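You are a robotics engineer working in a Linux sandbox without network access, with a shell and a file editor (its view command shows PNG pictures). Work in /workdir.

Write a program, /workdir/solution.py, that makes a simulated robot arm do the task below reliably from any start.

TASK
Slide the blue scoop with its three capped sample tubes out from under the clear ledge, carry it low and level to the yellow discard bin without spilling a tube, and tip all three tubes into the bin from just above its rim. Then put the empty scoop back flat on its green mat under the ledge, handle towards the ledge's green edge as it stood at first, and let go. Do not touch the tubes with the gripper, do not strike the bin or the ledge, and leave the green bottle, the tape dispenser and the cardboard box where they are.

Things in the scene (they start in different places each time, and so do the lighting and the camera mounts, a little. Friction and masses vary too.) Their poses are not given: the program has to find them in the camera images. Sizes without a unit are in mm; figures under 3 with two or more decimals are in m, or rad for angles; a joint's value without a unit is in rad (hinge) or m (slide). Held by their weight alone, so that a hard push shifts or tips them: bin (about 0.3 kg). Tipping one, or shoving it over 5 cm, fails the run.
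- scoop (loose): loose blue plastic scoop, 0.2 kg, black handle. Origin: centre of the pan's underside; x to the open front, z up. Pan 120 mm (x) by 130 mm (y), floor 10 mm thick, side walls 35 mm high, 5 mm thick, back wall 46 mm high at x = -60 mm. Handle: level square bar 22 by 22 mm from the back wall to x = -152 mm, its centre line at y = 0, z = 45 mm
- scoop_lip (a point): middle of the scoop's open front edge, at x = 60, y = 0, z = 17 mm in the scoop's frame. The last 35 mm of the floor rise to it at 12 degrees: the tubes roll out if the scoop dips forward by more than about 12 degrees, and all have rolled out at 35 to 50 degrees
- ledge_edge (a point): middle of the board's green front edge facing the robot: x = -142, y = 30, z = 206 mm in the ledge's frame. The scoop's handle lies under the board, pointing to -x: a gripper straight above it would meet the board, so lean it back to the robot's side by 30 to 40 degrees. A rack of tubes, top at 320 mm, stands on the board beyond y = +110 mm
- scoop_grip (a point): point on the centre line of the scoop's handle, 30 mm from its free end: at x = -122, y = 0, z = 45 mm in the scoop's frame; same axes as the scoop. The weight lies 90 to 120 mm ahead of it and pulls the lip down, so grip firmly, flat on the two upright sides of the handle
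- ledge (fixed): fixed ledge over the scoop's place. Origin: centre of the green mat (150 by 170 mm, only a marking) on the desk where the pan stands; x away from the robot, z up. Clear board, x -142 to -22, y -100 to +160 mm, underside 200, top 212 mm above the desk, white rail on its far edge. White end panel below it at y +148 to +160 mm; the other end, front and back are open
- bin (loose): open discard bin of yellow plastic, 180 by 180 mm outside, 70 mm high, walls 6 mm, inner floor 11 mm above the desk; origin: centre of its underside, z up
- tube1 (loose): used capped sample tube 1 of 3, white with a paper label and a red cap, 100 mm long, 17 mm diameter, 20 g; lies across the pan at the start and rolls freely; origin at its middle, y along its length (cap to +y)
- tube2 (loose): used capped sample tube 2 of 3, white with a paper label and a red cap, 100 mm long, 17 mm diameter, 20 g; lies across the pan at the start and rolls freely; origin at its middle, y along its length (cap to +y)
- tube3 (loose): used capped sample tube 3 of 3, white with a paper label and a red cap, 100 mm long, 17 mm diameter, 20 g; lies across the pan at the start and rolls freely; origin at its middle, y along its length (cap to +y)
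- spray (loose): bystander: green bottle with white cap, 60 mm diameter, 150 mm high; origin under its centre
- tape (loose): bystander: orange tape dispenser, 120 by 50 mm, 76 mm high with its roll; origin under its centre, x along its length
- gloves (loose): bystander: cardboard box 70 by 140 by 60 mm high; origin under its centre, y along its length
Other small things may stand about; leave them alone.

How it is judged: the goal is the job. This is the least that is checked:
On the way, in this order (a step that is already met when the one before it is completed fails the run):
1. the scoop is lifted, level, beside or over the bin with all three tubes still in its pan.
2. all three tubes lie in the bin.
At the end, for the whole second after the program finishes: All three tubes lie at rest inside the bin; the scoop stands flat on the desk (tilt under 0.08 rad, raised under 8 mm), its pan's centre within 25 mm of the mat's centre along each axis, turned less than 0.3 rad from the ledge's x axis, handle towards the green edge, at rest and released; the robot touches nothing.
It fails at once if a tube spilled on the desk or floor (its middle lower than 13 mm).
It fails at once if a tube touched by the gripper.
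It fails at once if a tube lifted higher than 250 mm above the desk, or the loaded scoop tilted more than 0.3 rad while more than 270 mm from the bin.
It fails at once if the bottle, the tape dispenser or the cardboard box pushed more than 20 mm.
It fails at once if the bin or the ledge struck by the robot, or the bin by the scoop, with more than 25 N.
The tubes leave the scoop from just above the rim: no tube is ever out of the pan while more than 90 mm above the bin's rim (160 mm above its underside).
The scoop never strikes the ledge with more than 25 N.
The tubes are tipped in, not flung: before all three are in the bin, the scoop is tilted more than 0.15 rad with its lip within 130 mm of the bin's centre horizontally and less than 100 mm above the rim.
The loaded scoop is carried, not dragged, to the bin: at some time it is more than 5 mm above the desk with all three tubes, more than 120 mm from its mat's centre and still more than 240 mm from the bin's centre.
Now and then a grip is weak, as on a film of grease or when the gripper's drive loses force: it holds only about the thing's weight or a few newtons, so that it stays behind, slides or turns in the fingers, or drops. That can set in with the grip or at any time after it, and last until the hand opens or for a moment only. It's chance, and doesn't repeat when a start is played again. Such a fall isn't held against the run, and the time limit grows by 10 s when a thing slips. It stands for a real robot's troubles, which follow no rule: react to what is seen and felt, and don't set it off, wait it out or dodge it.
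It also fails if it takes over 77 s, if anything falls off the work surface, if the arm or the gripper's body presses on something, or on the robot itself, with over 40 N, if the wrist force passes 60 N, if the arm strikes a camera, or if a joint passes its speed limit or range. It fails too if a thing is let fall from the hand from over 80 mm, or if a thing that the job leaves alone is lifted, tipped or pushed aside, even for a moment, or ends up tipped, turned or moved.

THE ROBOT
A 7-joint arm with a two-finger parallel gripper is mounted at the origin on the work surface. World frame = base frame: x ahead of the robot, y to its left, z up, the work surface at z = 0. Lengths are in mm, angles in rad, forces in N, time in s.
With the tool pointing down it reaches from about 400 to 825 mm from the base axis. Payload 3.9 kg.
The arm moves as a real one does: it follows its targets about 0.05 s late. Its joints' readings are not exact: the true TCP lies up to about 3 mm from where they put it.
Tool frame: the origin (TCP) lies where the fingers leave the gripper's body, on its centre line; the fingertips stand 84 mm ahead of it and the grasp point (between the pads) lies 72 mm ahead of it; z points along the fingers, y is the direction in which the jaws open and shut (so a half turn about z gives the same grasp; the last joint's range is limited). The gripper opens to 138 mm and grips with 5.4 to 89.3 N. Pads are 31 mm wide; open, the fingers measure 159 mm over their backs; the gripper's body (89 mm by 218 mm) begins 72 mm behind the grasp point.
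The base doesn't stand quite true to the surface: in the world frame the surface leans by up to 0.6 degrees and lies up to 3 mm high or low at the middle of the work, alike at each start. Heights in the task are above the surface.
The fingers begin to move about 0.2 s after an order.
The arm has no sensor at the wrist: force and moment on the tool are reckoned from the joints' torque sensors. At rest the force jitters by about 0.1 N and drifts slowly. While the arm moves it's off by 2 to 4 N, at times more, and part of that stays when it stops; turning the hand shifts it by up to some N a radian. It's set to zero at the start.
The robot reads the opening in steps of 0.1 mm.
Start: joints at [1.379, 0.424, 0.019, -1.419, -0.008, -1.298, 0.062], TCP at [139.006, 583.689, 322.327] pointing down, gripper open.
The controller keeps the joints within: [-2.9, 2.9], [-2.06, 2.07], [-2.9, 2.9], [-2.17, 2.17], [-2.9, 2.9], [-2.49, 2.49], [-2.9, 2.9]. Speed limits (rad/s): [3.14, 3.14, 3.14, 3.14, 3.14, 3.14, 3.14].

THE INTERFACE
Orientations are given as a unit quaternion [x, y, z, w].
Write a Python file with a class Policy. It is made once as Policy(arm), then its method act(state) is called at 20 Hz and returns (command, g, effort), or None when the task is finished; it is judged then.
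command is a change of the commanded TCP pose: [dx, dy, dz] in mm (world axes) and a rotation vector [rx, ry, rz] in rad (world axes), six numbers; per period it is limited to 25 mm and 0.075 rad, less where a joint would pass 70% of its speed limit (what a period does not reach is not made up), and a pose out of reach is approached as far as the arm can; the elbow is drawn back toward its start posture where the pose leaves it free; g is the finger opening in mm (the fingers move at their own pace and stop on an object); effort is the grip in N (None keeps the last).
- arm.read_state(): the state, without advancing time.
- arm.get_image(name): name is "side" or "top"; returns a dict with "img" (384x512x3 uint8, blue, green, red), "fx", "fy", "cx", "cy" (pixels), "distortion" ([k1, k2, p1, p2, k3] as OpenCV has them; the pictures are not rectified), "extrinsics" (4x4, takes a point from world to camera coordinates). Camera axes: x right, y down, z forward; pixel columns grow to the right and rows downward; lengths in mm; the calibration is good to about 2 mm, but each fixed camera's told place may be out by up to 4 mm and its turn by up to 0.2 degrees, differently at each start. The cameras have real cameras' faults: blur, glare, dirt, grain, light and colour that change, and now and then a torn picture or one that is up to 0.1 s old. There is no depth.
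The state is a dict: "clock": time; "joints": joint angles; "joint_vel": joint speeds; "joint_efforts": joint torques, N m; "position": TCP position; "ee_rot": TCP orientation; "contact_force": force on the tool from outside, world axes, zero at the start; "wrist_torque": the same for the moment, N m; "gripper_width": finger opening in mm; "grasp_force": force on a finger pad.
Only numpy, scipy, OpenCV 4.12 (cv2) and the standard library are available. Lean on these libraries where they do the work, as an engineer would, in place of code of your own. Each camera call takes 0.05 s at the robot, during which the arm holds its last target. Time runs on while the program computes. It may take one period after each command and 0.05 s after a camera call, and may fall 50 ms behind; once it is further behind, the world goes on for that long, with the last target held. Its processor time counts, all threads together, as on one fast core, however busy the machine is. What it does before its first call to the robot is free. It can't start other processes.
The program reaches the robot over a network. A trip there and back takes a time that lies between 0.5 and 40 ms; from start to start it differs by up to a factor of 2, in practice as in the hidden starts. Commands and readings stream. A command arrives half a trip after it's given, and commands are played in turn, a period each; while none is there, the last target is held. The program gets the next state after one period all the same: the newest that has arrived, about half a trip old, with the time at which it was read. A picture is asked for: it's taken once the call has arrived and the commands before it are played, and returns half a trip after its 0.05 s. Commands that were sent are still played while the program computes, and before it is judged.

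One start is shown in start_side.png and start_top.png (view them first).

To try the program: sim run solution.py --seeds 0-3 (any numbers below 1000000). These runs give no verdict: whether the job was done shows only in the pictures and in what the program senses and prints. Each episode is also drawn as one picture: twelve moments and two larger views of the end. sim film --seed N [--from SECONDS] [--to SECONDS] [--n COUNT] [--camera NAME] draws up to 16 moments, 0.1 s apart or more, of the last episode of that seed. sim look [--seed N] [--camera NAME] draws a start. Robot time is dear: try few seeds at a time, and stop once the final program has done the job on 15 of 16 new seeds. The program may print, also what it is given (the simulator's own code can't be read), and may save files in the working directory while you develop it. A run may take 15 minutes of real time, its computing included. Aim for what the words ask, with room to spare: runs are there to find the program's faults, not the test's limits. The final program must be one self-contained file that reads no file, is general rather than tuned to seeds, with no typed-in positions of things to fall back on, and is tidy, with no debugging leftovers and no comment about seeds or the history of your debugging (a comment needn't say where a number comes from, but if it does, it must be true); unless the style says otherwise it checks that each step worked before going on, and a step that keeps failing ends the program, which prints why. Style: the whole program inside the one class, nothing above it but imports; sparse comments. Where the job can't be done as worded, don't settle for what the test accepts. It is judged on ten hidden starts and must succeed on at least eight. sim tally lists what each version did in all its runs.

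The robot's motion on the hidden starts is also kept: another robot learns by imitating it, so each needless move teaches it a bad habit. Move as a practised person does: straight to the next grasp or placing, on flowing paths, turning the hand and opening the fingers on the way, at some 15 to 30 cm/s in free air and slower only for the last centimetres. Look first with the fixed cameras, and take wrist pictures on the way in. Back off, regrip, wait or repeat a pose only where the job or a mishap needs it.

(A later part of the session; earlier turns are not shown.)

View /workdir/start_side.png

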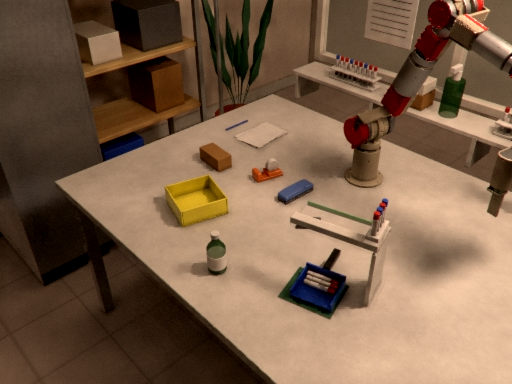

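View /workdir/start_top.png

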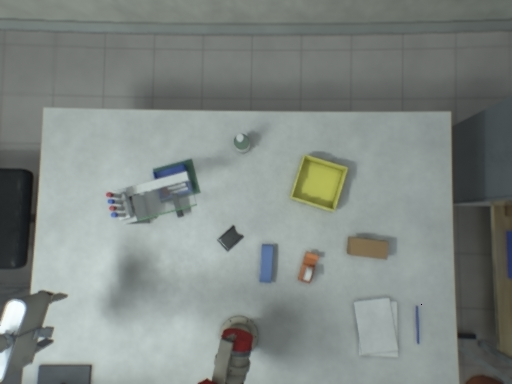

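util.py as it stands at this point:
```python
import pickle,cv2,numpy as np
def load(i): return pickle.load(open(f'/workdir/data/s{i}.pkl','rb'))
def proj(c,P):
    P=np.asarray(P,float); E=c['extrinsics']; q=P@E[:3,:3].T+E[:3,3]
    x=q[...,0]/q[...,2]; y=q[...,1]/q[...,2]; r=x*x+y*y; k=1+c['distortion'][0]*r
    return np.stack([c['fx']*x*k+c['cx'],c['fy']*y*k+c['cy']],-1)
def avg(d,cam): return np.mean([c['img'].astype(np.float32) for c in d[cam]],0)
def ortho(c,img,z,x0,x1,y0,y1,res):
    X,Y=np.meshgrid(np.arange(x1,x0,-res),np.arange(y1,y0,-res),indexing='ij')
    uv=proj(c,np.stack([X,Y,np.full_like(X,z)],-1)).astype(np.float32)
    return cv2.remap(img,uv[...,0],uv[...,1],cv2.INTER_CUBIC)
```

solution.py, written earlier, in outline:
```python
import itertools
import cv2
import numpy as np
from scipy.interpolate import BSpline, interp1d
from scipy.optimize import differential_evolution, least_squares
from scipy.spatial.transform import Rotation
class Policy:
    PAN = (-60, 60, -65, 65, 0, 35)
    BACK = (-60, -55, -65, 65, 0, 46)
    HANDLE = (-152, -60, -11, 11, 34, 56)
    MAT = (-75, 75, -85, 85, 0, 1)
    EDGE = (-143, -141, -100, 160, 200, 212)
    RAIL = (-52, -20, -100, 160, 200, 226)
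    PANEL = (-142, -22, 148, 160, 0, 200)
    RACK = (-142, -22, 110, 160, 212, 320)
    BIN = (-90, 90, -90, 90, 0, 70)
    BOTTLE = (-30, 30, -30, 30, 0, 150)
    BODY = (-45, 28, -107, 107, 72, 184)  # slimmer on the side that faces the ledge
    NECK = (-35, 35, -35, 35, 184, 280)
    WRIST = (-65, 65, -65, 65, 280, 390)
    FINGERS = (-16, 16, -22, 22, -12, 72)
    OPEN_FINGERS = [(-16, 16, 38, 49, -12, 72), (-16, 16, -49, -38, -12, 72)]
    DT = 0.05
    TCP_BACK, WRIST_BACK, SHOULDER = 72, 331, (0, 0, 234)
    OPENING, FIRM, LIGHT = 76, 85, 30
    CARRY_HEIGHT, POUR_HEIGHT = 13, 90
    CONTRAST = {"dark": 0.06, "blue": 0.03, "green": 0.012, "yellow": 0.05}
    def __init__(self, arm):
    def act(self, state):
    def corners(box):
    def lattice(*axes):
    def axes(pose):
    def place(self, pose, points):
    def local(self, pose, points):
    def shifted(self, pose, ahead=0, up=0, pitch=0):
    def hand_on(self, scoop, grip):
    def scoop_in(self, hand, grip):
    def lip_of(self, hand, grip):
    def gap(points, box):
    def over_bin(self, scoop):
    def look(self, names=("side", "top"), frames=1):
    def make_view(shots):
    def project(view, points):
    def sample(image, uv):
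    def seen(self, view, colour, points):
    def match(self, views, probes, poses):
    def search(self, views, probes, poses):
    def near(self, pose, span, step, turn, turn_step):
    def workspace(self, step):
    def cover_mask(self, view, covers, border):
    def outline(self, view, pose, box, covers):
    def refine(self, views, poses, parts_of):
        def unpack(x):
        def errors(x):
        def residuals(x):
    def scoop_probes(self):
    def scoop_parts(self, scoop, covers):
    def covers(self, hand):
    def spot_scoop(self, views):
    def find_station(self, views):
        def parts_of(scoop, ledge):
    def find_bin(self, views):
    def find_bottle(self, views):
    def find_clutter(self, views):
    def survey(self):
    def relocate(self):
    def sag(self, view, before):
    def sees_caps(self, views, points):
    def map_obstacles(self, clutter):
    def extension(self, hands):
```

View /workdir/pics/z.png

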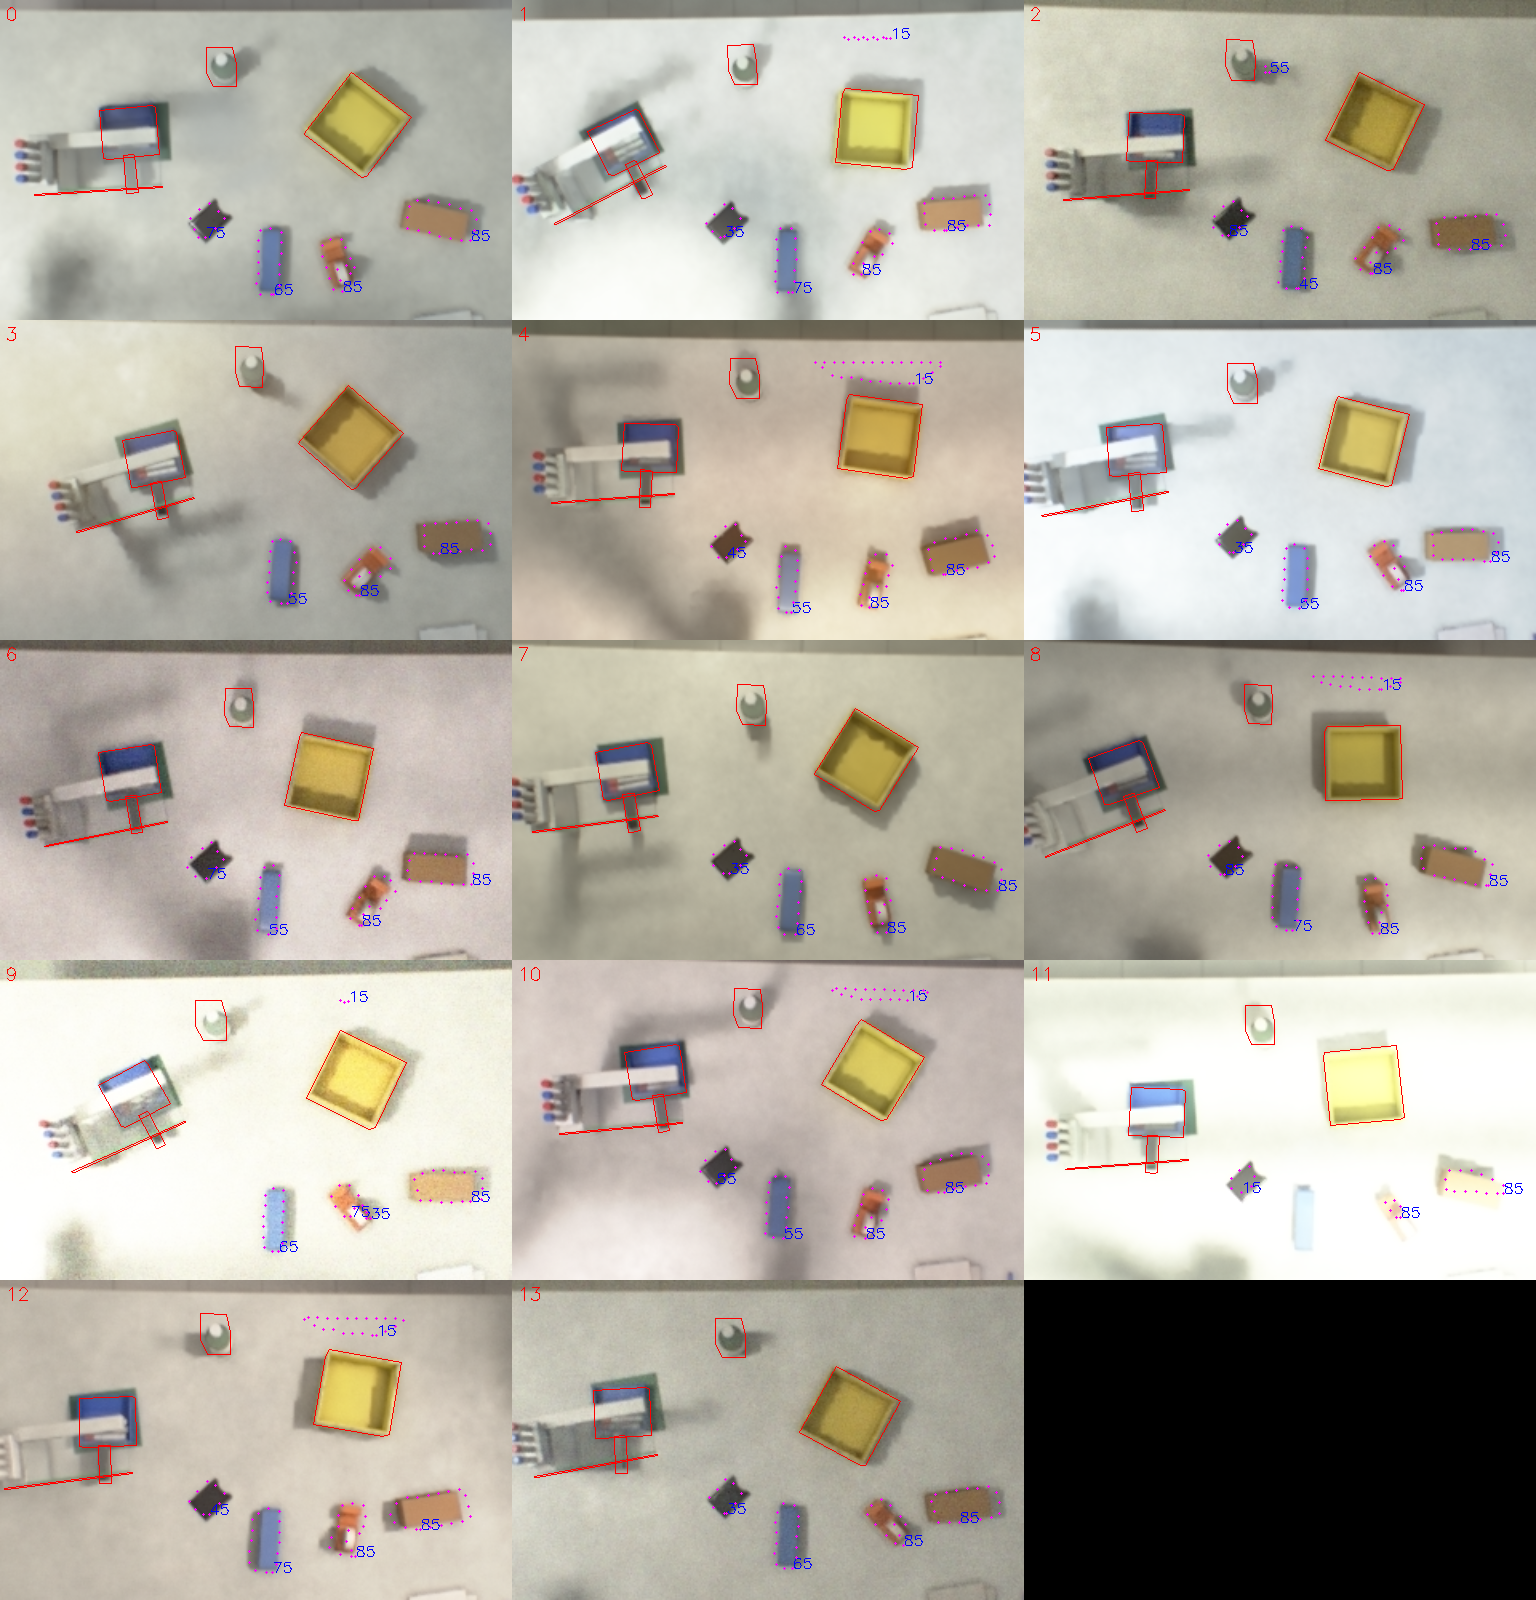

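```bash
cd /workdir; cat > var.py <<'E'
from util import *
from solution import Policy
np.set_printoptions(precision=1,suppress=True,linewidth=220,formatter={'float':lambda x:'%5.1f'%x})
class P(Policy):
    mode=0
    def scoop_parts(self,scoop,covers):
        pan,back,handle=((scoop,b) for b in (self.PAN,self.BACK,self.HANDLE)); H=(0,self.HANDLE,'dark',[pan,back]+covers)
        m=self.mode
        if m==0: return [(0,self.PAN,'blue',[back,handle]+covers),H]
        if m==1: return [(0,self.PAN,'lin',[back,handle]+covers),H]
        if m==2: return [(0,(-60,60,-65,65,12,35),'blue',[back,handle]+covers),H]
        if m==3: return [(0,self.BACK,'dark',[(scoop,(-55,60,-65,65,0,35)),handle]+covers),H]
        if m==4: return [(0,self.PAN,'blue',[back,handle]+covers),H,(0,self.BACK,'dark',[(scoop,(-55,60,-65,65,0,35)),handle]+covers)]
        if m==5: return [(0,(-60,60,-65,65,12,35),'blue',[back,handle]+covers),H,(0,self.BACK,'dark',[(scoop,(-55,60,-65,65,0,35)),handle]+covers)]
        if m==6: return [(0,self.PAN,'mix',[back,handle]+covers),H,(0,self.BACK,'dark',[(scoop,(-55,60,-65,65,0,35)),handle]+covers)]
    def refine(self,*a):
        r=super().refine(*a); return r[0],np.zeros(4)
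P.CONTRAST=dict(P.CONTRAST,lin=.02,mix=.06)
res=[];tiles=[]
for i in range(14):
    d=load(i); p=P(None); views=[p.make_view(d[c][:2]) for c in ('side','top')]; r=[]
    for v in views: v['lin']=v['blue']*(1.2-v['dark']); v['mix']=v['dark']+.5*v['blue']-1.5*v['green']
    for m in range(7):
        p.mode=m; s,l,_=p.find_station(views); r.append(np.r_[p.local(l,s[:3])[0,:2],(s-l)[3]*100])
    res.append(r); print(i,np.array(r).T.ravel())
res=np.array(res); print('mean',res.mean(0).T.ravel()); print('dev ',(res-np.median(res,1,keepdims=True)).std(0).T.ravel())
E
OMP_NUM_THREADS=1 python3 var.py
```

```text
0 [  3.0   3.0   8.7   9.7   5.8   8.9  10.4  10.5  10.8  10.7  12.7  10.9  10.9  11.7   4.5   5.1   4.6   6.1   5.1   4.6   5.1]
1 [ -9.3 -11.1  -1.0   0.3  -4.5  -0.7   0.8  -3.6  -3.2  -2.9  -2.2  -3.1  -2.8  -2.9  -3.3  -2.9  -2.7  -2.0  -2.3  -2.6  -2.4]
2 [ -0.2  -0.9   5.0   6.4   1.5   5.5   5.2   7.1   8.1   5.5   5.3   7.2   5.5   7.7 -11.5 -10.7 -11.9 -12.4 -11.1 -11.9 -10.2]
3 [-11.0 -10.3  -5.4  -4.7  -9.3  -5.7  -7.8  -1.9  -2.6  -1.2  -2.1  -2.2  -1.4  -2.5  -8.3  -8.8  -7.5  -8.4  -8.1  -7.7  -8.4]
4 [ -8.0  -9.2   0.4   6.2   3.8   1.1   6.9  -5.3  -5.3  -6.8  -5.9  -6.2  -6.8  -4.3 -10.1 -10.3 -10.1  -9.6  -9.7  -9.9  -8.5]
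5 [ -9.2 -11.1  -4.2  -3.7  -7.3  -4.3  -6.1  -2.3  -2.6  -1.0  -1.9  -2.5  -1.2  -2.5 -10.9 -10.7  -9.2  -9.7 -10.6  -9.6 -10.7]
6 [  3.7   1.5  12.0  14.6   4.3  12.9  14.3   3.4   3.4   4.0   3.0   3.4   3.7   3.5  -3.4  -3.3  -3.8  -4.6  -3.6  -4.2  -4.1]
7 [ -8.5  -9.6  -1.6  -1.2  -4.9  -1.7  -2.0   9.0   8.7  10.6  11.8   9.4  10.6   9.6   6.9   7.3   7.5   8.1   7.2   7.3   6.9]
8 [  1.3  -2.1   8.7  11.7   1.3   9.8   9.5  -3.4  -4.4  -2.3  -4.2  -3.3  -2.5  -2.2  -3.1  -3.9  -2.5  -3.8  -3.2  -2.7  -2.3]
9 [ -0.3  -2.8   6.8   8.6   1.2   7.4   7.5  10.0  10.5  11.2  13.2  10.1  11.4  10.8   8.4   9.6   9.0  10.4   8.1   9.3   8.6]
10 [ -1.7  -4.5   4.4   4.8   3.3   4.4   4.2 -10.9 -11.6  -9.3 -10.4 -10.7  -9.3  -9.2   8.0   7.8   9.2   8.2   8.1   9.2   9.4]
11 [-13.7 -14.4  -3.7  -1.1  -0.8  -2.2   3.6  10.2  10.4  11.1  10.6   9.4  11.0  12.4 -10.7 -10.8 -10.6 -10.1 -11.0 -10.2  -9.0]
12 [ -4.7  -5.0   0.5   1.3  -2.5   0.6  -0.4  -9.3 -10.2  -8.9  -8.9  -9.1  -8.9  -7.3 -10.3 -10.8  -9.6  -9.8  -9.9  -9.7  -8.4]
13 [-11.8 -13.2  -6.1  -5.2  -7.4  -6.1  -6.8  13.0  13.2  13.3  13.7  12.8  13.3  13.1 -12.2 -11.9 -11.7 -11.0 -12.0 -11.4 -11.9]
mean [ -5.0  -6.4   1.8   3.4  -1.1   2.1   2.8   1.9   1.8   2.4   2.5   1.9   2.4   2.7  -4.0  -3.9  -3.5  -3.5  -3.8  -3.5  -3.3]
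dev  [  2.2   2.8   0.9   1.2   2.9   0.6   2.0   0.4   0.6   0.8   1.1   0.3   0.7   0.7   0.3   0.5   0.5   0.7   0.3   0.5   0.7]
```

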